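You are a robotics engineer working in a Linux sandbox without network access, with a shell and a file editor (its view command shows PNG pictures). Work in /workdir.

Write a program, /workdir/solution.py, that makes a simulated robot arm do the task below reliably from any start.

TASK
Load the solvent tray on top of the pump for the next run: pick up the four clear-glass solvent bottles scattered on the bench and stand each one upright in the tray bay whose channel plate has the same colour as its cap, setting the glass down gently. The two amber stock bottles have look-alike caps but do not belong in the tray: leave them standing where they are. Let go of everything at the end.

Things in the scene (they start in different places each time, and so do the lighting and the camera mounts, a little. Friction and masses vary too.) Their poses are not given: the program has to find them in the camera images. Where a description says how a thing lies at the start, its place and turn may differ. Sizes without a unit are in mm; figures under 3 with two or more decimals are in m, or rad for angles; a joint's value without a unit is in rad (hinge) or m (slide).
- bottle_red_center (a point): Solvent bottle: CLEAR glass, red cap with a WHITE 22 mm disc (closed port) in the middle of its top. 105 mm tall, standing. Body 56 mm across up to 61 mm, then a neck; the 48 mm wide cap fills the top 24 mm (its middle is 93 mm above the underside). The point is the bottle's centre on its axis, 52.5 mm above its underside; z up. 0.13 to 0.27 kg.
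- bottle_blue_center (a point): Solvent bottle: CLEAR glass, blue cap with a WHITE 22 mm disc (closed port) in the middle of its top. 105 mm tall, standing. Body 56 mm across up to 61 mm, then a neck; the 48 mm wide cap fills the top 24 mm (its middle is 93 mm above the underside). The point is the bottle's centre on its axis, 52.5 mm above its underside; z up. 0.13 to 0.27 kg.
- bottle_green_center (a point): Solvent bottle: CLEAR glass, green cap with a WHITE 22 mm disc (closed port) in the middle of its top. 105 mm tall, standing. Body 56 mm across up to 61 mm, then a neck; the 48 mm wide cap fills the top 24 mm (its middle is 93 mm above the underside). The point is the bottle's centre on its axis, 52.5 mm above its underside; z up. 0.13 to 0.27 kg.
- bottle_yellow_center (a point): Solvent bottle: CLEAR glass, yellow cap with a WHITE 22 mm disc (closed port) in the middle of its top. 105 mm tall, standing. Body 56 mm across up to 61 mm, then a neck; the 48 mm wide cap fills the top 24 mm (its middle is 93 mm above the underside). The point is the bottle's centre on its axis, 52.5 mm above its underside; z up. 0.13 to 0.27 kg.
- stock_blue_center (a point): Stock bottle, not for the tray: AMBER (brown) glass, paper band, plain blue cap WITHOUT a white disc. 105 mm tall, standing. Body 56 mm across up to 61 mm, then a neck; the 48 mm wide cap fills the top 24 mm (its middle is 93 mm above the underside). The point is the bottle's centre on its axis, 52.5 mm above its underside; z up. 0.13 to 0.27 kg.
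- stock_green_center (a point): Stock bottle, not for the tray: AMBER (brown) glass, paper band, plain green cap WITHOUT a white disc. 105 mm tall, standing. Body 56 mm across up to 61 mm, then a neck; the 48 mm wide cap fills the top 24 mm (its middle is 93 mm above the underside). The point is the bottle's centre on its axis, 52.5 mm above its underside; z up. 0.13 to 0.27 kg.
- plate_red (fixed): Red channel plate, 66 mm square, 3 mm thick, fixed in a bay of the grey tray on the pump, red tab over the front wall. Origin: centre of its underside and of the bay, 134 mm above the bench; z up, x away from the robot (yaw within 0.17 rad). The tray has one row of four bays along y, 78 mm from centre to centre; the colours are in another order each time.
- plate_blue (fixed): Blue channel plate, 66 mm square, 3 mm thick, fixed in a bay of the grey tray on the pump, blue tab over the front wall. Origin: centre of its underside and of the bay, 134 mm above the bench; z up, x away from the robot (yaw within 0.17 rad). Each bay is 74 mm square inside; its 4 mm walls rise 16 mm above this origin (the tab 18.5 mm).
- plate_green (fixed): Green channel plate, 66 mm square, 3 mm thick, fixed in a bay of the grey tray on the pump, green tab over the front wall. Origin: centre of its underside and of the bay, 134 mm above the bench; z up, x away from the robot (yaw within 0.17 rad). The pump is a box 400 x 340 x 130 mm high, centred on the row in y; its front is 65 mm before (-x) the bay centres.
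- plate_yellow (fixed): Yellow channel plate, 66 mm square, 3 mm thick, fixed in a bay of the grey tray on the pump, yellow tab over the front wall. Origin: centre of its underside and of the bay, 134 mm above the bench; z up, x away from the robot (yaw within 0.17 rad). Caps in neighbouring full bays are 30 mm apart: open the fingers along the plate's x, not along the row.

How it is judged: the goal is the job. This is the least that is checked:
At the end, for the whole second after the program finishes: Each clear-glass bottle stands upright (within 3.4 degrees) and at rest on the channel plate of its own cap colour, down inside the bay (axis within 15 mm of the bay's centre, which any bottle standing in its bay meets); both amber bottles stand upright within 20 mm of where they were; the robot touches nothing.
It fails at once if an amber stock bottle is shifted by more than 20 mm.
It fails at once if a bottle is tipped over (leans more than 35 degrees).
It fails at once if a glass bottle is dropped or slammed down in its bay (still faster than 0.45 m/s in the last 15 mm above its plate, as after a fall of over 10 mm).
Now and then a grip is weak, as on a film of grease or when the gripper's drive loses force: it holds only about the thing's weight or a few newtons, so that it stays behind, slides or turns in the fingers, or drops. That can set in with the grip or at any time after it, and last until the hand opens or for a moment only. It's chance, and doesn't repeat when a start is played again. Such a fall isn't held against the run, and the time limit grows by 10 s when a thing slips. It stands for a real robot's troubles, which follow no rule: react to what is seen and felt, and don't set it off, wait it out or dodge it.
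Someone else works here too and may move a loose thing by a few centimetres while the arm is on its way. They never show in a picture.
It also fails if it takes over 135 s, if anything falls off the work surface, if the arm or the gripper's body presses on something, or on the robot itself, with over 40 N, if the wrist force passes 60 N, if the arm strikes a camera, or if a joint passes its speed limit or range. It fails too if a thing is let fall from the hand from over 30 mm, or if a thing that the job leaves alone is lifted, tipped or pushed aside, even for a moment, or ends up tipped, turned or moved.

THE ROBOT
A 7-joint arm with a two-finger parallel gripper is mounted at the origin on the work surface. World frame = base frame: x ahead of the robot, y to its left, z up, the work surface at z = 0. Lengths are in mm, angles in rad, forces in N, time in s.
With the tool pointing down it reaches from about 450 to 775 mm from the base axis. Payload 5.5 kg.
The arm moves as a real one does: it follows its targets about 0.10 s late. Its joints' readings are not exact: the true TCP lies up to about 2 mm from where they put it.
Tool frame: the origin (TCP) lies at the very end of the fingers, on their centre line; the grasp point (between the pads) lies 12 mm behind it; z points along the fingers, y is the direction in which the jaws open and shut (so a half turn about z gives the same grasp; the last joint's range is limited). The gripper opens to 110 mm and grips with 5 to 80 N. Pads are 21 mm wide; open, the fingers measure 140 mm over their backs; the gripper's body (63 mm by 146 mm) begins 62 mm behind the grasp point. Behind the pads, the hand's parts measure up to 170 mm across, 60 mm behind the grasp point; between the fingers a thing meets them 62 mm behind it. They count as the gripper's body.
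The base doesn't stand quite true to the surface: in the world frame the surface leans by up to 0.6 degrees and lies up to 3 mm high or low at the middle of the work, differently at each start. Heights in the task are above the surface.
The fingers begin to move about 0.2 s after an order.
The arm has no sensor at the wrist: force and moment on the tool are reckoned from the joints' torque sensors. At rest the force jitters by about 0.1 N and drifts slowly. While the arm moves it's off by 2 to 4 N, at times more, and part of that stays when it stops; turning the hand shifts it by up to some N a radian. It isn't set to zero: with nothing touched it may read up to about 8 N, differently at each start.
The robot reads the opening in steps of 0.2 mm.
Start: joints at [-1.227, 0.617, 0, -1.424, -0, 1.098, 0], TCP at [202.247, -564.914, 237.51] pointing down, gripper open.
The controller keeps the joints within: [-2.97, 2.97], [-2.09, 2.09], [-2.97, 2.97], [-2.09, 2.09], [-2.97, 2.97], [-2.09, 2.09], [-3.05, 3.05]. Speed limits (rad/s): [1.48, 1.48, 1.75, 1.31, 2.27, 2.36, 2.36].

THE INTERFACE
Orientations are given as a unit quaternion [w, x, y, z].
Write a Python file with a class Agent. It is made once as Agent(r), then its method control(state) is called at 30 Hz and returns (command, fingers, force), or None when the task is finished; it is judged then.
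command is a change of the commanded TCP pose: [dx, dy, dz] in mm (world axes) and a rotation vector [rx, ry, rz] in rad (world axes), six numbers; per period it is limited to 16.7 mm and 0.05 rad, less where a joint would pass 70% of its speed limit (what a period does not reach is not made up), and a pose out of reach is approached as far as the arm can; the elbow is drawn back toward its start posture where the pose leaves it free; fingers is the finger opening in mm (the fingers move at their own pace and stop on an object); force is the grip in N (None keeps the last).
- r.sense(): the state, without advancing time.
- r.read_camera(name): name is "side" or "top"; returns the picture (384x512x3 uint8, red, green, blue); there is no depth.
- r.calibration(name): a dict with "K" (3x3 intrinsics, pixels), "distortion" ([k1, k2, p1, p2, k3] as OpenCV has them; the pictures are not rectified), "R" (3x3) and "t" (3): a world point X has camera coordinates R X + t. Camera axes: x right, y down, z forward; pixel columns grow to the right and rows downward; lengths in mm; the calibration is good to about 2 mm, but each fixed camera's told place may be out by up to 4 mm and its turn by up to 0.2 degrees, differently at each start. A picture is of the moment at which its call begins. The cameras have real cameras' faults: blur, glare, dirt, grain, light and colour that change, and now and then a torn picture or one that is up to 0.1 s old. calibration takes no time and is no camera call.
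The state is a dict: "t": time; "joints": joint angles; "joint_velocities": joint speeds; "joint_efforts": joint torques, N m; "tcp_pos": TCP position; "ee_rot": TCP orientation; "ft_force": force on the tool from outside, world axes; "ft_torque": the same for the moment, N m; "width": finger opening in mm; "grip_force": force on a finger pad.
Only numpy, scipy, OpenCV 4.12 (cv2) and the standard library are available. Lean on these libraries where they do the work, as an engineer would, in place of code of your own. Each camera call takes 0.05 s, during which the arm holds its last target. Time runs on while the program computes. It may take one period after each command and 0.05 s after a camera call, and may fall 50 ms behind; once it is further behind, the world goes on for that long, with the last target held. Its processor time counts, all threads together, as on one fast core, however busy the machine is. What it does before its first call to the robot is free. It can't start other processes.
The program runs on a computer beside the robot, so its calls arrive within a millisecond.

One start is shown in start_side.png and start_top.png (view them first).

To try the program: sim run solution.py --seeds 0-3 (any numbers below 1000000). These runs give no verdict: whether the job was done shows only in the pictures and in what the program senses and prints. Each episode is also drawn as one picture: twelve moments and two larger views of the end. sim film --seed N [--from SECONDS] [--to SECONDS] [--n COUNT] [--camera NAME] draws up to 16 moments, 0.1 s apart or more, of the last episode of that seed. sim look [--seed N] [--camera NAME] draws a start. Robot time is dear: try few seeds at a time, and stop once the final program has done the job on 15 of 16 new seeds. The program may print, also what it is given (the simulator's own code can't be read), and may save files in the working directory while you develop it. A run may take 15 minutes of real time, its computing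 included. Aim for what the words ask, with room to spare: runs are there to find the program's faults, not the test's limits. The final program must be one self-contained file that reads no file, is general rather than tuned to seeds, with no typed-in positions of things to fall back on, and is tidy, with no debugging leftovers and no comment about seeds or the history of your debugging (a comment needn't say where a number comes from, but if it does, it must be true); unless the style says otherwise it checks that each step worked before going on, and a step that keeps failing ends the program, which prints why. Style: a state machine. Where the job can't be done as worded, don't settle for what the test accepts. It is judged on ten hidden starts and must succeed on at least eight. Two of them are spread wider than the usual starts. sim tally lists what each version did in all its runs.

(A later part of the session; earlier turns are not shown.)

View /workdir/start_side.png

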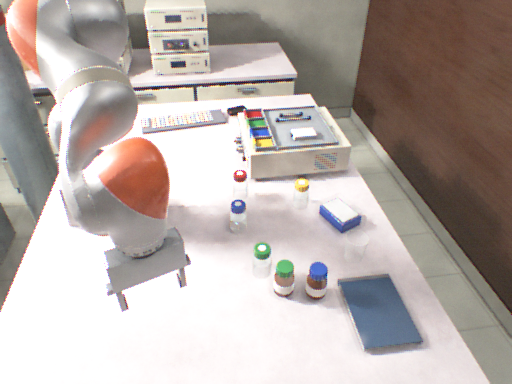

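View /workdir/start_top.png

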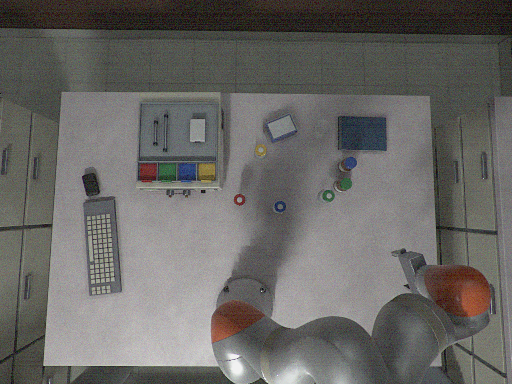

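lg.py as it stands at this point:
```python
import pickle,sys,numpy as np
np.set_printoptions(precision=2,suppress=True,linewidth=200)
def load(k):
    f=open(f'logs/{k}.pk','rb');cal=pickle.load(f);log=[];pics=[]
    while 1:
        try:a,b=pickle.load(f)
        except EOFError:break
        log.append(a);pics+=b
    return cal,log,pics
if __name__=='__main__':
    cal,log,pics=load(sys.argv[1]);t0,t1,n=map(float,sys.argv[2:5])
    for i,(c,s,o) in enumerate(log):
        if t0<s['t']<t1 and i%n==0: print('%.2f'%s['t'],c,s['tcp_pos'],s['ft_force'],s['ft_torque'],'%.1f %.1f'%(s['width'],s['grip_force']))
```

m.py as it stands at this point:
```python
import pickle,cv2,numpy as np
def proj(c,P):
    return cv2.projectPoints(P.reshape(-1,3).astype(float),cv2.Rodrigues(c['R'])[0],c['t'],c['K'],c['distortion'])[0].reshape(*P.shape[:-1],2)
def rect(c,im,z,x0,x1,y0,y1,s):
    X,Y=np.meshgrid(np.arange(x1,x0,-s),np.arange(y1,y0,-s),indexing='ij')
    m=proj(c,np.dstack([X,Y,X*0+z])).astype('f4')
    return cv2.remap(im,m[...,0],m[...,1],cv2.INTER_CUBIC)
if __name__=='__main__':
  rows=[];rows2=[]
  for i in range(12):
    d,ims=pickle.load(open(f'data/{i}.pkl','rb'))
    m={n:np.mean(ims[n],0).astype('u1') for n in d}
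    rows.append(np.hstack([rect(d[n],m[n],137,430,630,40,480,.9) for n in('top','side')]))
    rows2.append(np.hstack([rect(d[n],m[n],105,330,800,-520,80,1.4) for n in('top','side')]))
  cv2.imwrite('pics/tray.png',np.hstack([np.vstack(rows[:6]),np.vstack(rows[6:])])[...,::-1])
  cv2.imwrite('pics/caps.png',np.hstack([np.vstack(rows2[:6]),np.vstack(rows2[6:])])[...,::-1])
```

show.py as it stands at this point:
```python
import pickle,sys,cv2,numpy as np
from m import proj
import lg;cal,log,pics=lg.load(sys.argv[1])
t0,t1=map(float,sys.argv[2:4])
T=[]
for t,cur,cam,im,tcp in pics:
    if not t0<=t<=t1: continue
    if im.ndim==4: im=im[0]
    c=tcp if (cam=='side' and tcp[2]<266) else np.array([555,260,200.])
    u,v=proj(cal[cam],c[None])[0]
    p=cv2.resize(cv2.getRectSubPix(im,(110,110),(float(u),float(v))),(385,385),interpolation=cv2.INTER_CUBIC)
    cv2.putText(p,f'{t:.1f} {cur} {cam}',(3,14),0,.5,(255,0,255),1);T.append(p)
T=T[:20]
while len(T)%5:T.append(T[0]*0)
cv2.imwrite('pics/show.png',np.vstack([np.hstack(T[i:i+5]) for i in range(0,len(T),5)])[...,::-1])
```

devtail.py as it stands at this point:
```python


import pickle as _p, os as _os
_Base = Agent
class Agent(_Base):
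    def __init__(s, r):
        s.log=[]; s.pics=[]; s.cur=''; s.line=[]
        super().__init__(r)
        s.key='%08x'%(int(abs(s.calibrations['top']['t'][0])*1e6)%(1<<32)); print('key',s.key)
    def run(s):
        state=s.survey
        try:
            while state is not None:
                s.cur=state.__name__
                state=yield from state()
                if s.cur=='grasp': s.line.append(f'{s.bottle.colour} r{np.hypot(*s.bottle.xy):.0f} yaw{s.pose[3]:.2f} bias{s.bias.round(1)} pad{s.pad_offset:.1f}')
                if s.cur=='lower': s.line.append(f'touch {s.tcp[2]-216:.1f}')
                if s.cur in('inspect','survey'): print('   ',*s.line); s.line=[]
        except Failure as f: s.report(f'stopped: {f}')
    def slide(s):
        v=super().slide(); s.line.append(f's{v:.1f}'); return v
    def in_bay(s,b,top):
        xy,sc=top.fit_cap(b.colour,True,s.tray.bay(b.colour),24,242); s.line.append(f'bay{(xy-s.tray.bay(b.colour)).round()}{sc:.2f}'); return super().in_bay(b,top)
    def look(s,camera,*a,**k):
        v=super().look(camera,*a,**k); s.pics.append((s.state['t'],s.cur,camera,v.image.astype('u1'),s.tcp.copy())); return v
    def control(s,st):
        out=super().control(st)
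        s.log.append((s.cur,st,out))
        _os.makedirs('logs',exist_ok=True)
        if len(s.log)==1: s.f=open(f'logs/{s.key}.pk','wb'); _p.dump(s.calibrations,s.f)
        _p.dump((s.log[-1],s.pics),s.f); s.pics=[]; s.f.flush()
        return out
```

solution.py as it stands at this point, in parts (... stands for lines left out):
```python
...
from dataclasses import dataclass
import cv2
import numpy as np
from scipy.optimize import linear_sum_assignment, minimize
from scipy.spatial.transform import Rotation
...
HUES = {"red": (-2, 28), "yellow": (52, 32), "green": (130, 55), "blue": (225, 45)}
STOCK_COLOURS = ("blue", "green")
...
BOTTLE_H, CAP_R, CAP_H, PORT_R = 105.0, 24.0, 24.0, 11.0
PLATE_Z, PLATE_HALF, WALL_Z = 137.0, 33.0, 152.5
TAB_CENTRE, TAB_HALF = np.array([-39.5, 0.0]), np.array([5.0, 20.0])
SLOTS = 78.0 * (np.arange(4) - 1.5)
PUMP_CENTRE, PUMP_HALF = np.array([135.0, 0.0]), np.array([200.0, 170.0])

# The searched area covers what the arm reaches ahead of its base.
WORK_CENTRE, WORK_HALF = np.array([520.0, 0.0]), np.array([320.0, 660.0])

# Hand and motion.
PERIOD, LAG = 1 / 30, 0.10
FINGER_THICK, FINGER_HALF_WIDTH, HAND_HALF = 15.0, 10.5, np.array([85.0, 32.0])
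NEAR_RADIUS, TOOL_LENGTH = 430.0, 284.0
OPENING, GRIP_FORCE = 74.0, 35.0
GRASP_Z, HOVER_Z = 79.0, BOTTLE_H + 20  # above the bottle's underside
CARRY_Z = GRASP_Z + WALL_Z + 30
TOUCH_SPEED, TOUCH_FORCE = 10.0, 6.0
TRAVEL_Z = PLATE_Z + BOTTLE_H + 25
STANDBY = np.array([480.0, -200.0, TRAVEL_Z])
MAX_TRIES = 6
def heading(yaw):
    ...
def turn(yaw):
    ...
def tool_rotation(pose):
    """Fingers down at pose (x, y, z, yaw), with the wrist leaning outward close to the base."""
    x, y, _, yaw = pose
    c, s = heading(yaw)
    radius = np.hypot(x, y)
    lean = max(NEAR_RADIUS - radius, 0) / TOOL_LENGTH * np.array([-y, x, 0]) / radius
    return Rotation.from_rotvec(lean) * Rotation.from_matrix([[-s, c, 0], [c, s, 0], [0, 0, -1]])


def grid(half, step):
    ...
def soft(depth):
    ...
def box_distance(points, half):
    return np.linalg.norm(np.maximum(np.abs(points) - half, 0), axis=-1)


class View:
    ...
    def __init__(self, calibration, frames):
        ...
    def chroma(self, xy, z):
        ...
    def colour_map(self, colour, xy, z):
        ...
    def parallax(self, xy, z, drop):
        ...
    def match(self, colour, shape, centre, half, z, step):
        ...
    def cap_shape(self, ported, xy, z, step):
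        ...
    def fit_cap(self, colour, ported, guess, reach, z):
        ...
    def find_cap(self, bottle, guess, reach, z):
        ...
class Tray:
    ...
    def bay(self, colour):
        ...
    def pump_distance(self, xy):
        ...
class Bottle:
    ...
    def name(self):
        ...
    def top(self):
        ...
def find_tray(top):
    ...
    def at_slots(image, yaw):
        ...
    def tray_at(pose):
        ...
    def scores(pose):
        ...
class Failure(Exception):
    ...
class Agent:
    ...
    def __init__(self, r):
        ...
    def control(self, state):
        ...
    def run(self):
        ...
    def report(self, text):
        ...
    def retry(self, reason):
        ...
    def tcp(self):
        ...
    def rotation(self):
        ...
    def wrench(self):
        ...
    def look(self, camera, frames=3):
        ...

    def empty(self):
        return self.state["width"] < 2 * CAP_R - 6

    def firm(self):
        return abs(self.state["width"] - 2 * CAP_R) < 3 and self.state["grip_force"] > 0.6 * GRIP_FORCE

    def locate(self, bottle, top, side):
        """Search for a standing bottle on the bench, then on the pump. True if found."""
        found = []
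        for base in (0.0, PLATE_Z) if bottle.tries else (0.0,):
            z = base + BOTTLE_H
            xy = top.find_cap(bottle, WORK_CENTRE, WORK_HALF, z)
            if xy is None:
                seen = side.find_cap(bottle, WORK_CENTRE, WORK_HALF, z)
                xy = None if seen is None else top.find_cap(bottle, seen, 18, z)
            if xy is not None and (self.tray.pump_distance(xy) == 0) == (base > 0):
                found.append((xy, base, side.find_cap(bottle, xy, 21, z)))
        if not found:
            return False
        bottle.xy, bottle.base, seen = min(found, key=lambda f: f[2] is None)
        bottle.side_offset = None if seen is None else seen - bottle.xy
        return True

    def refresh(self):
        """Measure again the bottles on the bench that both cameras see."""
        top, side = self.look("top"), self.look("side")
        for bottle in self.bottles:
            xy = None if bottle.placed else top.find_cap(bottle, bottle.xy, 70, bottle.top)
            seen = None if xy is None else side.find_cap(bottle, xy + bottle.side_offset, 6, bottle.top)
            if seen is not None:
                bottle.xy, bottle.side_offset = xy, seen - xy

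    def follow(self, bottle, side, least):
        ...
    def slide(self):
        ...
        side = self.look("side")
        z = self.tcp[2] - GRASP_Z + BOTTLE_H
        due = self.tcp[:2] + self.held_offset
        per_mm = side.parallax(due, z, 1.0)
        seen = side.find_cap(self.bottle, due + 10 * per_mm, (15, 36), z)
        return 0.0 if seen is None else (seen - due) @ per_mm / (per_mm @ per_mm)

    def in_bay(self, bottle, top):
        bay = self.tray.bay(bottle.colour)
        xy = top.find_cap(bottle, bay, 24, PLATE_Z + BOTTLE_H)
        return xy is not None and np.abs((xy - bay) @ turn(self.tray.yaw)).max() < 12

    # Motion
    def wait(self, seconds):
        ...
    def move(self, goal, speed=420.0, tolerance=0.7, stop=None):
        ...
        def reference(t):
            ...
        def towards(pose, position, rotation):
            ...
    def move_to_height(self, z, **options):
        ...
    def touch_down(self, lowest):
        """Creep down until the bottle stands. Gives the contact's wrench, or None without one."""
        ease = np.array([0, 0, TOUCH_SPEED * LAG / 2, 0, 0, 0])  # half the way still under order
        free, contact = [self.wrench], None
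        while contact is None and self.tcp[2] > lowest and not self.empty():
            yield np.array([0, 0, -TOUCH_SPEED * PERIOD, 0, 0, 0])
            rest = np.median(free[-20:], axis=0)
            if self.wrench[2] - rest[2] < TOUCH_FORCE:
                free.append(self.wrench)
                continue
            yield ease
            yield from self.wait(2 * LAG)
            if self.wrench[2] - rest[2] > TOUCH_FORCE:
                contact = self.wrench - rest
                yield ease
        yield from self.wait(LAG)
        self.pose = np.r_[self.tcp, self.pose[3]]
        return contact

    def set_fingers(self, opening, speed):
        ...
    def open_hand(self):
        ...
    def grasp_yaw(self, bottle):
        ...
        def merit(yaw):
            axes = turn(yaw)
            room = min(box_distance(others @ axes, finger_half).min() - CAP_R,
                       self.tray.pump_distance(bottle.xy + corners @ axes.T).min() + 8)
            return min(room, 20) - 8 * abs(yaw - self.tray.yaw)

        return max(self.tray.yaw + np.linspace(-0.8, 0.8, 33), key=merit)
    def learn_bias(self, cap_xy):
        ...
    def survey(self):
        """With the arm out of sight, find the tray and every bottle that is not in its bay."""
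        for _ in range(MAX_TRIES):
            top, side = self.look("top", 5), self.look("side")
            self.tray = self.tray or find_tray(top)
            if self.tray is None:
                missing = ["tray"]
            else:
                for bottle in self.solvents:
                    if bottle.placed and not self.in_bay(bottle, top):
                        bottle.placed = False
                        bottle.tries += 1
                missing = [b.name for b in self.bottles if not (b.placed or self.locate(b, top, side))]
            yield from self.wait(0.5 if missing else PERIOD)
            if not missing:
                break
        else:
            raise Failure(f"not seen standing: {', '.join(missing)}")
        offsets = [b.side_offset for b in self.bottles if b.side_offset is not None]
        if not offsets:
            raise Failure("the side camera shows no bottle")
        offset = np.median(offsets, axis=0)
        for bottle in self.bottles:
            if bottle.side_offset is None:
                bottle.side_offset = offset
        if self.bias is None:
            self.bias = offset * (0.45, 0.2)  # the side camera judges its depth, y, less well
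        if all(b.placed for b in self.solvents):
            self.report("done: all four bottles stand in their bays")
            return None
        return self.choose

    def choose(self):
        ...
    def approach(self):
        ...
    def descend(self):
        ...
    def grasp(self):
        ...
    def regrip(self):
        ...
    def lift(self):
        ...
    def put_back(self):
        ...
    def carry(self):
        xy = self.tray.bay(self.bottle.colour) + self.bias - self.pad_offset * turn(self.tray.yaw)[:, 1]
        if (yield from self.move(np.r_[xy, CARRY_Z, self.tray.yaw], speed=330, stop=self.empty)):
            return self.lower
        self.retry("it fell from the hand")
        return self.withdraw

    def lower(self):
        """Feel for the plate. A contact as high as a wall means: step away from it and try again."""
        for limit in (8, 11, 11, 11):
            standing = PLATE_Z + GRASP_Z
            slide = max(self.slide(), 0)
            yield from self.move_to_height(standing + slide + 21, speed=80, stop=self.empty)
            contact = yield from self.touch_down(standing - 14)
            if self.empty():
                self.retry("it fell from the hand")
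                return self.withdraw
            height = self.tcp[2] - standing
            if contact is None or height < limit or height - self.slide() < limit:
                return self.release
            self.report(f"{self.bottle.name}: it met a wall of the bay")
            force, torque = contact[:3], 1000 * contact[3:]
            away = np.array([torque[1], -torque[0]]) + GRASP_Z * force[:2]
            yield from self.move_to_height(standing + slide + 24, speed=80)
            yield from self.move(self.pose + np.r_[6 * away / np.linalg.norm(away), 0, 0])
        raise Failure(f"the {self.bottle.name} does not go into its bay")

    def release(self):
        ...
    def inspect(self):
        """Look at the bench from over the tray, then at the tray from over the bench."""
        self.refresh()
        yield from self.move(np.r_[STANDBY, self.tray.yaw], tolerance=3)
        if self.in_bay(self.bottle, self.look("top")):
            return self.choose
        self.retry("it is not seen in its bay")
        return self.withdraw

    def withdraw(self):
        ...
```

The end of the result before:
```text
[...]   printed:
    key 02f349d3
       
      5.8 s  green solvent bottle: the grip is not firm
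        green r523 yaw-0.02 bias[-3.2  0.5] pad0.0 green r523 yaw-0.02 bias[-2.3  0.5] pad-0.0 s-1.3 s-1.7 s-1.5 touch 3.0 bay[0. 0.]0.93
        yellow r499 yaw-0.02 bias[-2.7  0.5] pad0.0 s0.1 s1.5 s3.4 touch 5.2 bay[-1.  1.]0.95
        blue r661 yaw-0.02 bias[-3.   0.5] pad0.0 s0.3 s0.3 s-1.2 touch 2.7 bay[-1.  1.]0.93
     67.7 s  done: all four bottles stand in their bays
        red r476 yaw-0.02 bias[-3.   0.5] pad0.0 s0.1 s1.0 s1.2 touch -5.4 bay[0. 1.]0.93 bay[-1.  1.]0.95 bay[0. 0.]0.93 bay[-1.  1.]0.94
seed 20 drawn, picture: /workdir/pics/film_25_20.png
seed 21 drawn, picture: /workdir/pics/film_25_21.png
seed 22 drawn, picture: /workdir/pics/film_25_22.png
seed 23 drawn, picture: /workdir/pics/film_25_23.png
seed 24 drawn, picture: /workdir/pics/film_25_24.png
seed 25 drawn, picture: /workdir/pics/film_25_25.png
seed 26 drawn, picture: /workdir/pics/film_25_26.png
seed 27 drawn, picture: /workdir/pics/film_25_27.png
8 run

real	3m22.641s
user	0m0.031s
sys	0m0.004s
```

```bash
cd /workdir; python3 lg.py 034c922c 5.5 11.5 5;echo; python3 lg.py 03a03750 58 62 5; cat > t2.py <<'E'
import lg,cv2,numpy as np
from solution import *
from m import rect
T=[]
for k in '041a45fc 034c922c 01d22eab 03a03750 024341c7 024c0181 030f00ef 02f349d3 02176728'.split():
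    cal,log,pics=lg.load(k)
    def V(im):
        c=dict(cal['top']);c['distortion']=np.zeros(5);return View(c,[im]),c
    tops=[p[3] for p in pics if p[2]=='top']
    tray=find_tray(V(tops[0])[0]); v,c=V(tops[-1]); out=[]
    x,y=tray.centre
    im=rect(c,tops[-1],242,x-70,x+70,y-180,y+180,.5)
    for col in sorted(HUES,key=lambda c:-tray.slots[c]):
        bay=tray.bay(col)
        a=v.fit_cap(col,True,bay,24,242)[0]
        sh=soft(np.linalg.norm(grid(16,1.),axis=2)-PORT_R)
        xy,s=v.match(col,sh,a,5,242,1.); b=xy[np.unravel_index(s.argmax(),s.shape)]
        out.append(((a-bay).round(),(b-bay).round()))
        cv2.circle(im,(int((y+180-bay[1])*2),int((x+70-bay[0])*2)),48,(255,255,255),1)
    print(k,*[f'{a}{b}' for a,b in out]); T.append(im[:280,:720])
cv2.imwrite('pics/show.png',np.hstack([np.vstack(T[:4]),np.vstack(T[4:8])])[...,::-1])
E
python3 t2.py
```

View /workdir/pics/show.png

```text
5.67 lift [ 512.16 -138.88   80.21] [-2.9   3.46 -4.23] [-0.15 -0.41 -0.78] 47.5 35.0
5.84 lift [ 512.4  -138.95   86.79] [-2.08  0.69 -2.81] [ 0.16 -0.41 -0.46] 47.5 35.0
6.16 lift [ 512.22 -138.87   89.42] [-3.12  1.09 -4.69] [ 0.07 -0.41 -0.58] 47.5 35.0
6.33 lift [ 512.22 -138.87  105.76] [-2.84  1.96 -5.28] [ 0.05 -0.43 -0.63] 47.5 35.0
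6.49 put_back [ 512.72 -139.06  133.61] [-1.98  1.21  1.26] [ 0.14 -0.38 -0.46] 47.5 35.0
6.66 put_back [ 512.53 -138.98  129.06] [-2.    1.27  0.41] [-0.4  -0.08 -0.46] 47.5 35.0
6.83 put_back [ 511.98 -138.8   112.51] [-1.67  1.85 -4.33] [-0.14 -0.2  -0.42] 47.5 35.0
6.99 put_back [ 512.13 -138.88  107.88] [-1.65  1.93 -2.23] [-0.22 -0.16 -0.42] 47.5 35.0
7.16 put_back [ 512.22 -138.87  106.11] [-0.28  1.93 -0.96] [-0.41  0.07 -0.23] 47.5 35.0
7.33 put_back [ 512.23 -138.88  104.44] [-0.75  1.25 -2.94] [-0.01 -0.15 -0.23] 47.5 35.0
7.49 put_back [ 512.25 -138.84  102.77] [-1.19  0.09 -1.35] [-0.15 -0.07 -0.22] 47.5 35.0
7.66 put_back [ 512.25 -138.86  101.12] [-1.63  1.   -1.76] [-0.16 -0.15 -0.36] 47.5 35.0
7.83 put_back [ 512.22 -138.85   99.43] [-1.02  2.34 -1.51] [-0.34 -0.06 -0.38] 47.5 35.0
7.99 put_back [ 512.22 -138.87   97.77] [-2.2   2.24 -2.87] [-0.1  -0.3  -0.54] 47.5 35.0
8.16 put_back [ 512.26 -138.82   96.12] [-2.63  1.96 -2.34] [-0.17 -0.3  -0.6 ] 47.5 35.0
8.32 put_back [ 512.24 -138.86   94.45] [-2.42  1.4  -1.89] [-0.2  -0.24 -0.54] 47.5 35.0
8.49 put_back [ 512.22 -138.89   92.8 ] [-2.31  1.03 -1.6 ] [-0.19 -0.18 -0.45] 47.5 35.0
8.66 put_back [ 512.23 -138.89   91.12] [-1.45  0.97 -2.34] [-0.07 -0.19 -0.33] 47.5 35.0
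8.82 put_back [ 512.22 -138.88   89.44] [-1.74  0.48 -1.95] [-0.06 -0.19 -0.35] 47.5 35.0
8.99 put_back [ 512.24 -138.86   87.79] [-2.44  2.75 -2.7 ] [-0.2  -0.3  -0.64] 47.5 35.0
9.16 put_back [ 512.24 -138.87   86.13] [-1.21  2.14 -1.97] [-0.24 -0.14 -0.41] 47.5 35.0
9.32 put_back [ 512.22 -138.88   84.45] [-1.42  1.51 -2.55] [-0.04 -0.21 -0.36] 47.5 35.0
9.49 put_back [ 512.42 -138.92   84.  ] [-3.13  2.03 16.06] [-0.3   0.82 -0.39] 47.5 35.0
9.66 put_back [ 512.37 -138.93   84.08] [-3.27  1.88  9.58] [-0.35  0.67 -0.45] 47.5 35.0
9.82 regrip [ 512.27 -138.85   84.19] [-2.39  2.08  0.73] [-0.36 -0.08 -0.58] 47.5 35.0
9.99 regrip [ 512.28 -138.87   84.18] [-1.92  2.5   0.42] [-0.33 -0.18 -0.56] 53.5 0.0
10.16 regrip [ 512.32 -138.88   84.22] [-2.02  2.4   0.69] [-0.37 -0.17 -0.56] 72.4 0.0
10.32 regrip [ 512.28 -138.89   84.32] [-1.76  2.44 -0.77] [-0.25 -0.22 -0.53] 73.9 0.0
10.49 regrip [ 512.15 -138.86   93.74] [-1.98 -0.45 -2.39] [ 0.28 -0.35 -0.27] 74.1 0.0
10.66 regrip [ 512.39 -138.94  113.59] [-2.42  1.57  0.2 ] [-0.03 -0.32 -0.51] 74.1 0.0
10.82 regrip [ 512.43 -138.96  123.98] [-4.09  1.48  1.09] [-0.23 -0.41 -0.82] 74.1 0.0
11.14 approach [ 512.09 -138.92  125.16] [-2.58  1.66  0.15] [-0.19 -0.29 -0.61] 74.1 0.0
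11.31 approach [ 511.54 -138.95  125.08] [-1.81  2.49  0.06] [-0.26 -0.19 -0.53] 74.1 0.0

58.14 lower [572.52 121.52 213.71] [-4.75  0.43  3.04] [-0.07  0.07 -0.17] 47.5 35.0
58.31 lower [572.58 121.51 213.49] [-5.33  0.29  7.03] [-0.09  0.24 -0.16] 47.5 35.0
58.48 lower [572.53 121.52 213.52] [-4.51  0.6   3.27] [-0.06  0.11 -0.2 ] 47.5 35.0
58.64 lower [572.57 121.51 213.36] [-4.9   0.47  3.57] [-0.05 -0.02 -0.16] 47.5 35.0
58.81 lower [572.51 121.5  213.33] [-4.75  0.63  2.45] [-0.05 -0.06 -0.19] 47.5 35.0
58.98 lower [572.54 121.51 213.18] [-4.75  0.71  2.08] [-0.04 -0.14 -0.19] 47.5 35.0
59.14 lower [572.55 121.51 213.13] [-5.7   0.27  5.72] [-0.07  0.03 -0.16] 47.5 35.0
59.31 lower [572.53 121.54 213.01] [-4.74  0.26  2.  ] [-0.03 -0.1  -0.12] 47.5 35.0
59.48 lower [572.6  121.53 212.91] [-5.43 -0.2   6.32] [-0.04  0.08 -0.08] 47.5 35.0
59.64 lower [572.52 121.48 212.82] [-4.58  0.17  1.76] [-0.02 -0.09 -0.11] 47.5 35.0
59.81 lower [572.57 121.53 212.67] [-4.92 -0.13  5.11] [-0.04 -0.03 -0.07] 47.5 35.0
59.98 lower [572.5  121.53 212.67] [-4.1   0.09  1.44] [-0.02 -0.16 -0.09] 47.5 35.0
60.14 lower [572.56 121.54 212.51] [-4.59  0.26  3.04] [-0.02 -0.07 -0.13] 47.5 35.0
60.31 lower [572.5  121.51 212.51] [-4.45  0.42  2.01] [-0.02 -0.08 -0.15] 47.5 35.0
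60.48 lower [572.56 121.51 211.58] [-5.65  0.45  5.76] [-0.04  0.01 -0.18] 47.3 35.0
60.64 lower [572.55 121.54 209.95] [-5.01  0.38  7.36] [-0.07  0.34 -0.17] 47.3 35.0
60.81 lower [572.56 121.52 208.27] [-6.25  0.68  6.79] [-0.06  0.19 -0.22] 47.3 35.0
60.98 lower [572.54 121.53 206.6 ] [-4.43  0.38  6.78] [-0.06  0.25 -0.15] 47.3 35.0
61.14 lower [572.8  121.61 206.04] [-7.57 -0.3  24.13] [-0.11  0.75 -0.1 ] 47.1 35.0
61.31 lower [572.82 121.58 206.08] [-7.31 -0.34 22.64] [-0.11  0.68 -0.09] 47.1 35.0
61.48 release [572.74 121.59 206.18] [-3.67  0.48 10.28] [ 0.02 -0.05 -0.14] 47.3 35.0
61.64 release [572.65 121.58 206.05] [-3.64 -0.23 -0.99] [ 0.   -0.19 -0.02] 49.7 0.0
61.81 release [572.5  121.51 205.78] [-3.1  -0.02  0.29] [ 0.01 -0.03 -0.01] 70.6 0.0
61.98 release [572.46 121.53 205.76] [-3.08 -0.22  0.22] [ 0.01 -0.04 -0.  ] 73.9 0.0
041a45fc [-1. -2.][-1. -1.] [0. 0.][-1.  0.] [0. 0.][0. 0.] [0. 1.][0. 1.]
034c922c [-1. -4.][-2. -4.] [-1. -1.][-1. -1.] [0. 0.][-1.  0.] [0. 0.][-1. -1.]
01d22eab [ 0. -2.][-1. -3.] [-1. -2.][-1. -3.] [ 0. -1.][-1. -2.] [-1.  0.][-1. -1.]
03a03750 [ 0. -1.][0. 0.] [1. 0.][0. 0.] [0. 0.][0. 0.] [0. 1.][-1.  1.]
024341c7 [-2. -4.][-2. -4.] [-2. -1.][-3. -1.] [-2. -1.][-2. -1.] [-1. -2.][-2. -3.]
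024c0181 [-3. -6.][-3. -6.] [-2. -2.][-3. -3.] [-1. -2.][-2. -2.] [-2. -2.][-2. -3.]
030f00ef [ 0. -5.][ 0. -5.] [ 0. -4.][ 0. -4.] [ 0. -1.][ 0. -2.] [ 1. -3.][-1. -3.]
02f349d3 [0. 0.][0. 1.] [-1.  1.][-1.  1.] [-1.  1.][-1.  1.] [0. 1.][0. 1.]
02176728 [-3. -3.][-3. -4.] [-1. -4.][-2. -4.] [-1. -2.][-2. -2.] [ 0. -3.][-1. -4.]
```

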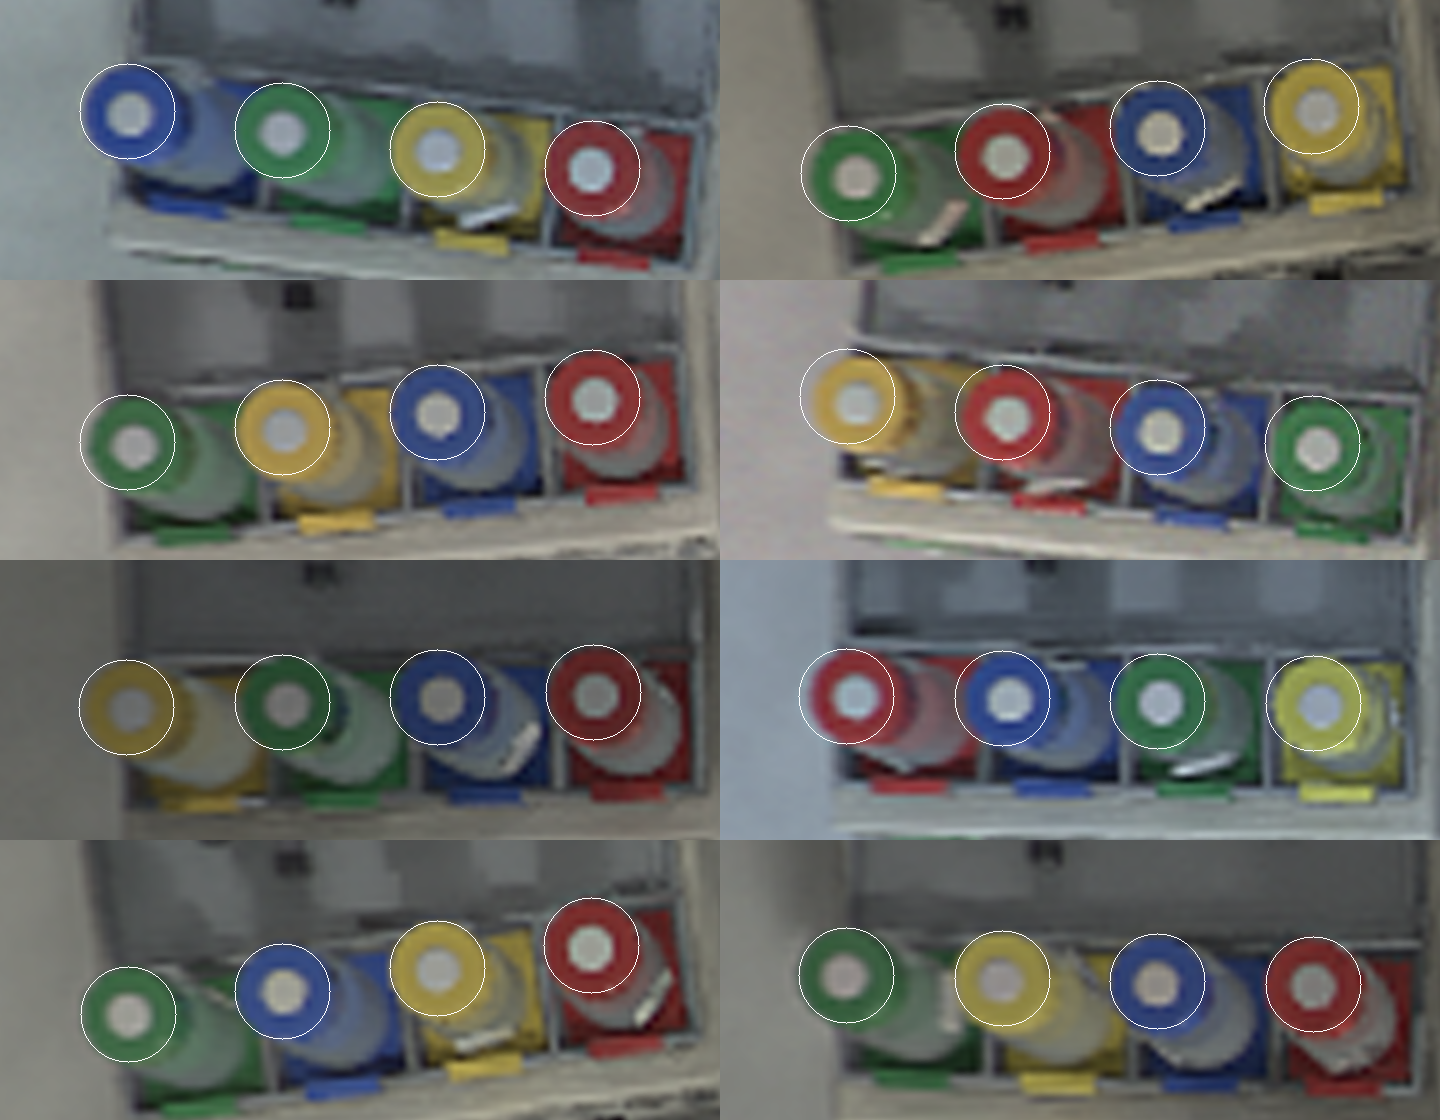

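```bash
cd /workdir; cat > t3.py <<'E'
import pickle,numpy as np
from solution import *
R=[]
for i in range(12):
    d,ims=pickle.load(open(f'data/{i}.pkl','rb'))
    v=View(d['top'],ims['top'])
    for col in HUES:
        a=v.fit_cap(col,True,WORK_CENTRE,WORK_HALF,105)[0]
        xy,s=v.match(col,v.cap_shape(True,a,105,.5),a,4,105,.5); a=xy[np.unravel_index(s.argmax(),s.shape)]
        xy,s=v.match(col,soft(np.linalg.norm(grid(16,.5),axis=2)-PORT_R),a,4,105,.5); b=xy[np.unravel_index(s.argmax(),s.shape)]
        R.append(np.r_[a-v.eye[:2],a-b])
R=np.array(R)
for k in(0,1):print(np.polyfit(R[:,k],R[:,2+k],1),R[:,2+k].std())
E
python3 t3.py
```

```text
[0.00121141 0.13987456] 0.28697869404074816
[ 0.00151635 -0.07539482] 0.34089725358236606
```

```bash
cd /workdir; python3 - <<'E'
s=open('solution.py').read()
def rep(a,b):
    global s
    assert s.count(a)==1,a
    s=s.replace(a,b)
rep('''    return np.linalg.norm(np.maximum(np.abs(points) - half, 0), axis=-1)
''','''    """Distance from a rectangle about zero, negative inside it."""
    beyond = np.abs(points) - half
    return np.linalg.norm(np.maximum(beyond, 0), axis=-1) + np.minimum(beyond.max(axis=-1), 0)
''')
rep('''# Hand and motion.
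''','''# Distances measured by the top camera come out short by about this share.
TOP_SCALE_ERROR = 0.0035

# Hand and motion.
''')
a=s.index('    def locate(');b=s.index('    def refresh(')
s=s[:a]+'''    def side_offset(self):
        """What the side camera commonly measures, less what the top camera does."""
        offsets = [b.side_offset for b in self.bottles if b.side_offset is not None]
        return np.median(offsets, axis=0) if offsets else np.zeros(2)

    def locate(self, bottle, top, side):
        """Search for a standing bottle; after a mishap on the pump too. True if found."""
        sightings = []
        for base in (0.0, PLATE_Z) if bottle.tries else (0.0,):
            z = base + BOTTLE_H
            xy = top.find_cap(bottle, WORK_CENTRE, WORK_HALF, z)
            if xy is not None:
                seen = side.find_cap(bottle, xy, 24, z)
            else:
                seen = side.find_cap(bottle, WORK_CENTRE, WORK_HALF, z)
                xy = None if seen is None else top.find_cap(bottle, seen, 18, z)
            place = seen if xy is None else xy
            if place is not None and (self.tray.pump_distance(place) < 0) == (base > 0):
                sightings.append((xy, seen, base))
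        if not sightings:
            return False
        xy, seen, bottle.base = min(sightings, key=lambda s: (s[0] is None, s[1] is None))
        bottle.side_offset = None if xy is None or seen is None else seen - xy
        bottle.xy = seen - self.side_offset() if xy is None else xy
        return True

'''+s[b:]
a=s.index('    def in_bay(');b=s.index('    # Motion\n')
s=s[:a]+'''    def in_bay(self, bottle, top, side=None):
        """Whether the cap is over its bay; the side camera stands in where the top one is blind."""
        bay, z = self.tray.bay(bottle.colour), PLATE_Z + BOTTLE_H
        xy, slack = top.find_cap(bottle, bay, 36, z), 12
        if xy is None and side is not None:
            bay = bay + self.side_offset()
            xy, slack = side.find_cap(bottle, bay, 36, z), (13, 22)
        return xy is not None and np.all(np.abs((xy - bay) @ turn(self.tray.yaw)) < slack)

'''+s[b:]
rep("not self.in_bay(bottle, top):","not self.in_bay(bottle, top, side):")
rep('''        offsets = [b.side_offset for b in self.bottles if b.side_offset is not None]
        if not offsets:
            raise Failure("the side camera shows no bottle")
        offset = np.median(offsets, axis=0)
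''','''        offset = self.side_offset()
''')
s=s.replace("def side_offset(self)","def usual_offset(self)").replace("self.side_offset()","self.usual_offset()")
rep('''                missing = [b.name for b in self.bottles if not (b.placed or self.locate(b, top, side))]
''','''                unseen = [b for b in self.bottles if not (b.placed or self.locate(b, top, side))]
                missing = [b.name for b in unseen if b.ported or b.xy is None]
''')
rep('''        free, contact = [self.wrench], None
''','''        free, bumps, contact = [self.wrench], [], None
''')
rep('''            yield ease
            yield from self.wait(2 * LAG)
            if self.wrench[2] - rest[2] > TOUCH_FORCE:
                contact = self.wrench - rest
                yield ease
''','''            bump = self.wrench - rest
            bumps.append(self.tcp[2])
            yield ease
            yield from self.wait(2 * LAG)
            if self.wrench[2] - rest[2] > TOUCH_FORCE:
                contact = self.wrench - rest
                yield ease
            elif len(bumps) >= 3 and bumps[-3] - bumps[-1] < 1:  # a weak grip gives way
                contact = bump
''')
rep('''            return min(room, 20) - 8 * abs(yaw - self.tray.yaw)

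        return max(self.tray.yaw + np.linspace(-0.8, 0.8, 33), key=merit)''','''            return min(room, 20) - 9 * (yaw - self.tray.yaw) ** 2

        return max(self.tray.yaw + np.linspace(-0.8, 1.6, 49), key=merit)''')
rep('''        xy = self.tray.bay(self.bottle.colour) + self.bias - self.pad_offset * turn(self.tray.yaw)[:, 1]
''','''        bay = self.tray.bay(self.bottle.colour)
        xy = (bay + TOP_SCALE_ERROR * (bay - self.bottle.xy) + self.bias
              - self.pad_offset * turn(self.tray.yaw)[:, 1])
''')
rep("speed=55,","speed=45,")
rep('''        self.retry("it is not seen in its bay")
        return self.withdraw''','''        self.report(f"{self.bottle.name}: not seen in its bay, looking again")
        return self.withdraw''')
open('solution.py','w').write(s)
t=open('devtail.py').read().replace("def in_bay(s,b,top)","def in_bay(s,b,top,side=None)").replace("in_bay(b,top)","in_bay(b,top,side)")
open('devtail.py','w').write(t)
E
cat > fault.py <<'E'

_Dev=Agent
class Agent(_Dev):
    n=0
    def carry(s):
        s.n+=1
        if s.n==1:   # aim 12 mm off across the jaws: lands on a wall
            s.pad_offset+=12
        if s.n==2:   # leave it in the wrong (nearest) bay and pretend it fell
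            b=s.bottle; near=min(HUES,key=s.tray.slots.get)
            yield from s.move(np.r_[s.tray.bay(near)+s.bias,CARRY_Z,s.tray.yaw],speed=330)
            yield from s.lower(); s.retry('FAKE wrong bay'); return s.withdraw
        if s.n==4:   # stand it close to the base and pretend it fell
            yield from s.move(np.r_[385,-60,CARRY_Z,s.tray.yaw],speed=330)
            yield from s.move_to_height(100); yield from s.touch_down(65); s.retry('FAKE near base'); return s.withdraw
        r=yield from super().carry()
        if s.n==6: yield from s.move(s.pose+(12,0,0,0))
        return r
E
cat solution.py devtail.py fault.py > dev.py; sim run dev.py --seeds 7
```

```text
seed 7: ran (20.22 s, 0.21 s of it while the program computed)
  peaks (forces smoothed over 0.04 s; joint_speed as a share of its limit): {'wrist_N': 10.78, 'joint_speed': 0.47}
  printed:
    key 02c3c156
       
     12.0 s  green solvent bottle: it met a wall of the bay
     14.2 s  green solvent bottle: it met a wall of the bay
     16.2 s  green solvent bottle: it met a wall of the bay
     18.1 s  green solvent bottle: it met a wall of the bay
     18.9 s  stopped: the green solvent bottle does not go into its bay
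seed 7 drawn, picture: /workdir/pics/film_26_7.png
1 run
```

```bash
cd /workdir; python3 lg.py 02c3c156 10.9 12.3 1;echo; python3 lg.py 02c3c156 13.3 18.9 4; python3 show.py 02c3c156 8 20
```

View /workdir/pics/show.png

```text
10.91 lower [562.8  357.91 244.12] [ 1.84 -3.75 -1.47] [-0.41 -0.2   0.06] 47.5 35.0
10.94 lower [562.76 357.9  242.07] [ 1.34 -3.66 -1.12] [-0.34 -0.11  0.07] 47.5 35.0
10.97 lower [562.72 357.87 240.38] [ 1.53 -3.26 -2.56] [-0.37 -0.19  0.05] 47.5 35.0
11.01 lower [562.73 357.8  239.15] [ 2.73 -3.16 -2.81] [-0.37 -0.34 -0.02] 47.5 35.0
11.04 lower [562.7  357.82 238.39] [ 1.09 -3.56 -2.15] [-0.4  -0.14  0.08] 47.5 35.0
11.07 lower [562.71 357.81 237.95] [ 1.59 -3.82 -1.38] [-0.4  -0.17  0.06] 47.5 35.0
11.11 lower [562.72 357.88 237.69] [ 1.5  -4.81 -1.52] [-0.53 -0.18  0.1 ] 47.5 35.0
11.14 lower [562.74 357.87 237.5 ] [ 1.61 -4.24 -0.95] [-0.44 -0.17  0.09] 47.5 35.0
11.18 lower [562.78 357.88 237.27] [ 2.09 -4.43 -0.62] [-0.47 -0.22  0.06] 47.5 35.0
11.21 lower [562.78 357.9  236.96] [ 1.5  -4.3  -1.02] [-0.49 -0.15  0.1 ] 47.5 35.0
11.24 lower [562.76 357.92 236.66] [ 1.76 -4.23 -1.08] [-0.45 -0.21  0.07] 47.5 35.0
11.28 lower [562.78 357.9  236.39] [ 1.98 -4.73 -1.18] [-0.52 -0.23  0.1 ] 47.5 35.0
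11.31 lower [562.77 357.9  236.01] [ 2.2  -4.97 -0.34] [-0.5  -0.23  0.07] 47.5 35.0
11.34 lower [562.76 357.9  235.68] [ 2.66 -5.62 -0.78] [-0.61 -0.29  0.08] 47.5 35.0
11.38 lower [562.78 357.9  235.35] [ 2.7  -5.56 -1.44] [-0.65 -0.33  0.08] 47.5 35.0
11.41 lower [562.78 357.87 235.01] [ 2.53 -6.65 -1.64] [-0.76 -0.31  0.11] 47.5 35.0
11.44 lower [562.78 357.88 234.7 ] [ 2.59 -5.7  -1.04] [-0.62 -0.3   0.08] 47.5 35.0
11.47 lower [562.78 357.88 234.31] [ 2.94 -5.69 -0.78] [-0.61 -0.32  0.07] 47.5 35.0
11.51 lower [562.75 357.9  234.02] [ 3.28 -5.04 -1.84] [-0.6  -0.41  0.02] 47.5 35.0
11.54 lower [562.76 357.91 233.69] [ 3.18 -5.84 -1.42] [-0.65 -0.4   0.05] 47.5 35.0
11.57 lower [562.77 357.88 233.35] [ 2.52 -6.33 -1.61] [-0.74 -0.32  0.11] 47.5 35.0
11.61 lower [562.75 357.91 233.01] [ 2.35 -6.45 -0.85] [-0.7  -0.27  0.13] 47.5 35.0
11.64 lower [562.77 357.89 232.7 ] [ 2.53 -4.89  4.78] [-0.46 -0.22  0.07] 47.5 35.0
11.68 lower [562.86 357.99 232.55] [ 1.99 -3.86  8.56] [-0.37 -0.09  0.06] 47.5 35.0
11.71 lower [562.89 358.08 232.45] [ 1.49 -2.8  12.48] [-0.24  0.04  0.04] 47.5 35.0
11.74 lower [562.92 358.18 232.35] [ 1.14 -3.22 12.21] [-0.33  0.08  0.04] 47.5 35.0
11.78 lower [562.91 358.2  232.38] [ 1.43 -3.36 11.24] [-0.37  0.06  0.03] 47.5 35.0
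11.81 lower [562.91 358.17 232.4 ] [ 1.09 -3.54 10.61] [-0.39  0.1   0.05] 47.5 35.0
11.84 lower [562.89 358.22 232.42] [ 1.16 -3.68 10.23] [-0.41  0.08  0.07] 47.5 35.0
11.88 lower [562.89 358.17 232.4 ] [ 1.06 -3.45 10.12] [-0.4   0.09  0.06] 47.5 35.0
11.91 lower [562.93 358.17 232.44] [ 1.06 -3.45 10.11] [-0.41  0.07  0.06] 47.5 35.0
11.94 lower [562.91 358.14 232.44] [ 1.08 -3.6   9.87] [-0.41  0.07  0.05] 47.5 35.0
11.97 lower [562.88 358.13 232.48] [ 1.6  -3.76  7.26] [-0.5  -0.01  0.03] 47.5 35.0
12.01 lower [562.87 358.06 232.57] [ 1.93 -4.68  5.19] [-0.62 -0.1   0.04] 47.5 35.0
12.04 lower [562.86 358.03 232.63] [ 2.15 -4.64  4.22] [-0.62 -0.14  0.04] 47.5 35.0
12.22 lower [562.84 358.   232.65] [ 2.32 -5.09  3.62] [-0.66 -0.21  0.06] 47.5 35.0
12.26 lower [562.84 357.96 232.71] [ 3.05 -5.61  0.92] [-0.75 -0.36  0.05] 47.5 35.0
12.29 lower [562.77 357.93 233.04] [ 2.61 -4.97 -2.69] [-0.54 -0.32  0.06] 47.5 35.0

13.41 lower [568.8  357.12 237.04] [ 1.47 -4.78 -0.24] [-0.48 -0.14  0.11] 47.5 35.0
13.54 lower [568.81 357.15 236.  ] [ 1.73 -4.65 -0.53] [-0.45 -0.19  0.09] 47.5 35.0
13.68 lower [568.79 357.11 234.68] [ 1.46 -4.71 -0.64] [-0.47 -0.15  0.11] 47.5 35.0
13.81 lower [568.81 357.15 233.37] [ 1.73 -4.27 -0.08] [-0.4  -0.17  0.07] 47.5 35.0
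13.94 lower [568.89 357.38 232.59] [ 0.06 -2.87  8.69] [-0.34  0.15  0.1 ] 47.5 35.0
14.07 lower [568.87 357.35 232.6 ] [ 0.69 -3.35  6.6 ] [-0.42  0.05  0.07] 47.5 35.0
14.21 lower [568.83 357.27 232.75] [ 0.05 -4.86  2.11] [-0.65  0.06  0.15] 47.5 35.0
14.49 lower [568.77 357.13 233.21] [-0.22 -4.22 -2.16] [-0.45  0.01  0.17] 47.5 35.0
14.62 lower [568.81 357.14 237.85] [ 0.61 -4.29 -1.84] [-0.56 -0.13  0.14] 47.5 35.0
14.76 lower [568.85 357.23 239.71] [ 1.59 -4.88 -2.04] [-0.59 -0.23  0.1 ] 47.5 35.0
14.89 lower [570.75 358.15 240.02] [ 0.97 -5.95 -1.02] [-0.66 -0.12  0.17] 47.5 35.0
15.03 lower [573.64 359.54 239.97] [ 1.08 -4.35 -1.75] [-0.52 -0.14  0.13] 47.5 35.0
15.31 lower [574.21 359.83 239.84] [ 1.63 -4.9  -0.87] [-0.56 -0.2   0.11] 47.5 35.0
15.44 lower [574.23 359.82 237.9 ] [ 0.58 -4.21 -1.66] [-0.47 -0.07  0.14] 47.5 35.0
15.57 lower [574.22 359.81 237.13] [ 0.12 -4.27 -0.1 ] [-0.41  0.    0.15] 47.5 35.0
15.71 lower [574.22 359.84 236.3 ] [ 0.82 -4.82 -0.32] [-0.51 -0.06  0.16] 47.5 35.0
15.84 lower [574.25 359.92 235.21] [-1.67 -3.06  8.73] [-0.38  0.28  0.09] 47.5 35.0
15.97 lower [574.29 359.98 234.99] [-1.73 -3.32 10.64] [-0.4   0.34  0.06] 47.5 35.0
16.11 lower [574.37 359.99 235.1 ] [-1.62 -3.45 10.9 ] [-0.42  0.25  0.1 ] 47.5 35.0
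16.39 lower [574.34 359.93 235.36] [ 0.02 -3.44  5.28] [-0.41 -0.02  0.07] 47.5 35.0
16.52 lower [574.19 359.83 236.71] [ 0.91 -3.87 -2.01] [-0.45 -0.11  0.12] 47.5 35.0
16.66 lower [574.29 359.89 239.37] [ 1.14 -4.6  -0.95] [-0.52 -0.14  0.11] 47.5 35.0
16.79 lower [574.65 360.1  239.84] [ 1.24 -5.43 -1.91] [-0.64 -0.21  0.09] 47.5 35.0
16.93 lower [578.14 361.87 240.03] [ 0.88 -3.91 -2.11] [-0.51 -0.14  0.16] 47.5 35.0
17.21 lower [579.6  362.55 239.97] [ 0.87 -5.13 -1.88] [-0.6  -0.13  0.16] 47.5 35.0
17.34 lower [579.66 362.66 238.99] [ 0.05 -5.02 -1.22] [-0.58 -0.02  0.2 ] 47.5 35.0
17.48 lower [579.63 362.6  237.29] [ 1.15 -4.93 -1.93] [-0.57 -0.16  0.12] 47.5 35.0
17.61 lower [579.69 362.62 236.86] [ 1.45 -4.04 -0.45] [-0.42 -0.15  0.09] 47.5 35.0
17.74 lower [579.66 362.67 235.66] [-0.43 -5.52  5.42] [-0.69  0.04  0.11] 47.5 35.0
17.88 lower [579.81 362.68 235.58] [-0.36 -4.63  6.61] [-0.61 -0.01  0.11] 47.5 35.0
18.01 lower [579.79 362.72 235.62] [-0.4  -4.43  6.43] [-0.59  0.01  0.1 ] 47.5 35.0
18.29 lower [579.75 362.64 235.79] [ 0.78 -4.12 -0.83] [-0.48 -0.17  0.12] 47.5 35.0
18.43 lower [579.63 362.61 237.13] [ 0.96 -5.86 -1.24] [-0.62 -0.11  0.16] 47.5 35.0
18.56 lower [579.77 362.66 239.56] [ 0.91 -4.41 -1.  ] [-0.51 -0.13  0.12] 47.5 35.0
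18.69 lower [579.97 363.01 239.95] [-0.4  -5.69 -0.87] [-0.6   0.04  0.2 ] 47.5 35.0
18.82 lower [581.99 366.3  240.02] [ 2.05 -3.43 -1.04] [-0.41 -0.22  0.07] 47.5 35.0
```

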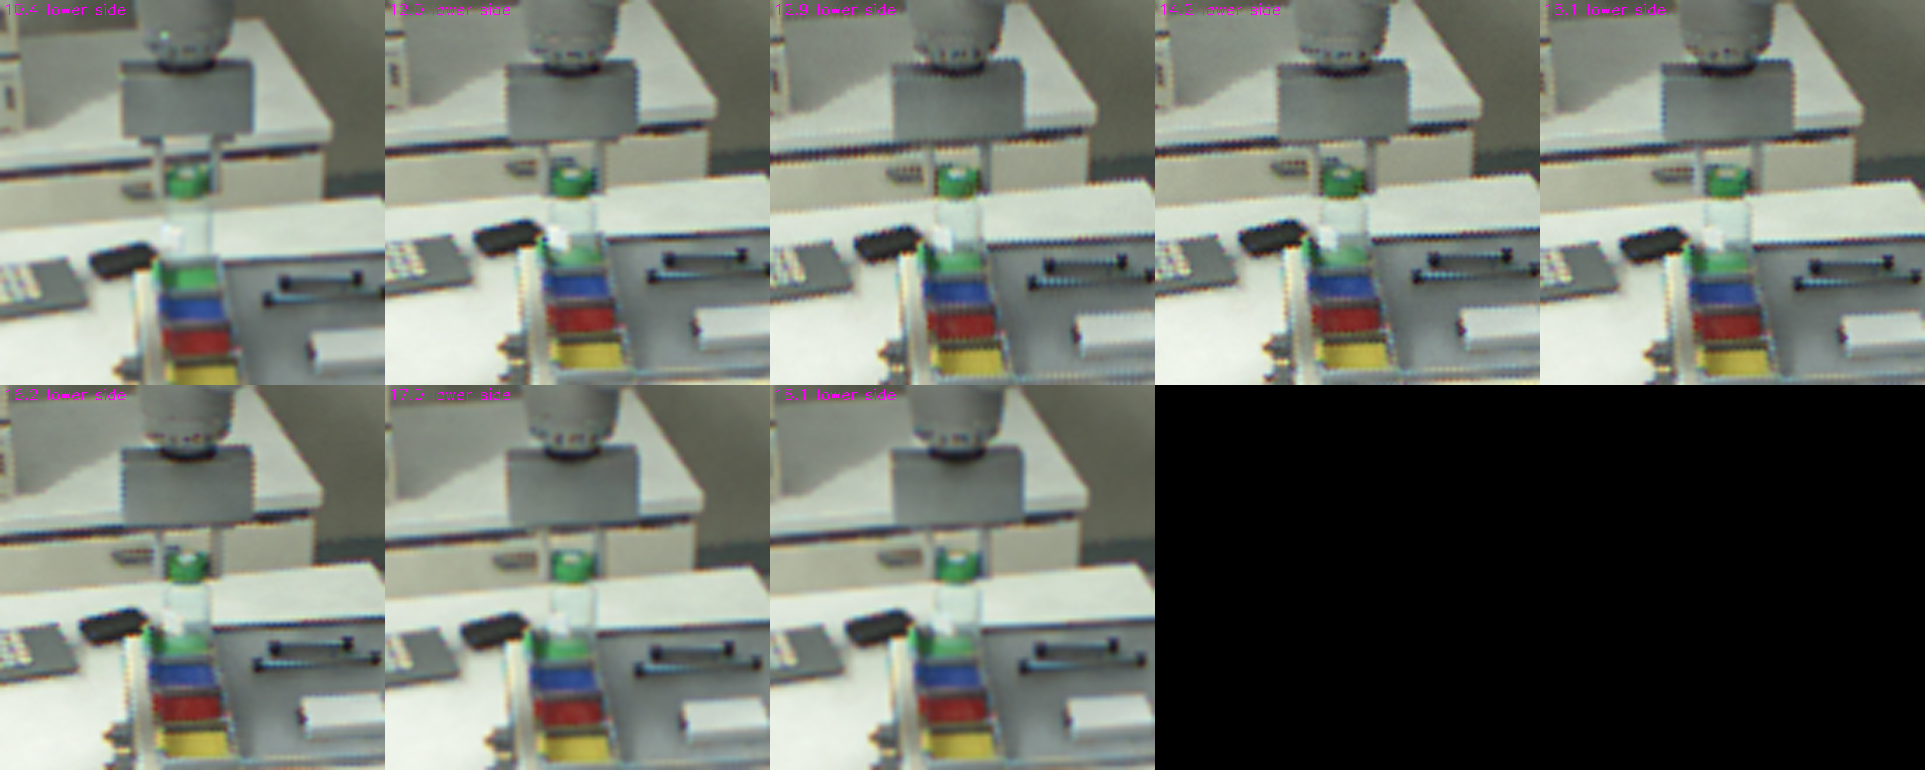

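```bash
cd /workdir; python3 - <<'E'
s=open('solution.py').read()
def rep(a,b):
    global s
    assert s.count(a)==1,a
    s=s.replace(a,b)
rep("+ GRASP_Z * force[:2]","+ (GRASP_Z + FLANGE_LENGTH) * force[:2]")
rep("NEAR_RADIUS, TOOL_LENGTH = 430.0, 284.0\n","NEAR_RADIUS = 430.0\nWRIST_LENGTH, FLANGE_LENGTH = 284.0, 158.0  # to the TCP; the moment is read about the flange\n")
rep("/ TOOL_LENGTH","/ WRIST_LENGTH")
rep("standing + slide + 21","standing + slide + 24")
rep("standing + slide + 24, speed=80)\n            yield from self.move(self","standing + slide + 27, speed=80)\n            yield from self.move(self")
open('solution.py','w').write(s)
E
cat solution.py devtail.py fault.py > dev.py; sim run dev.py --seeds 7
```

```text
seed 7: ran (110.33 s, 0.28 s of it while the program computed)
  peaks (forces smoothed over 0.04 s; joint_speed as a share of its limit): {'wrist_N': 23.86, 'joint_speed': 0.62}
  printed:
    key 02c3c156
       
      5.0 s  green solvent bottle: the grip is not firm
     16.9 s  green solvent bottle: it met a wall of the bay
        green r483 yaw-0.09 bias[-0.7  0.6] pad0.0 green r481 yaw-0.09 bias[1.7 0.4] pad0.0 s-0.0 s-1.0 s0.3 s-2.8 s-1.2 touch 6.8 bay[-1. -5.]0.91
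     35.0 s  blue solvent bottle: FAKE wrong bay
        blue r502 yaw-0.09 bias[2.2 0.4] pad0.0 s-0.8 s0.2 s1.4 bay[-1. -5.]0.91
        blue r558 yaw-0.09 bias[2.2 0.4] pad-0.0 s-0.6 s1.3 s-0.5 touch 1.4 bay[-1.  1.]0.93
     65.7 s  red solvent bottle: FAKE near base
        red r572 yaw-0.09 bias[2.2 0.4] pad-0.0 s0.2 s-0.0 bay[-1. -5.]0.91 bay[-1.  1.]0.93
     81.1 s  red solvent bottle: it met a wall of the bay
        red r383 yaw-0.09 bias[1.7 0.4] pad-0.0 s-0.6 s-1.3 s1.3 s0.4 s1.6 touch 6.1 bay[4. 1.]0.94
     99.9 s  yellow solvent bottle: it met a wall of the bay
    109.0 s  done: all four bottles stand in their bays
        yellow r709 yaw-0.09 bias[1.7 0.4] pad0.0 s-0.0 s1.3 s3.0 s1.2 s2.4 touch 4.9 bay[4. 1.]0.94 bay[ 5. -2.]0.93 bay[-1. -5.]0.91 bay[-1.  1.]0.93
seed 7 drawn, picture: /workdir/pics/film_27_7.png
1 run
```

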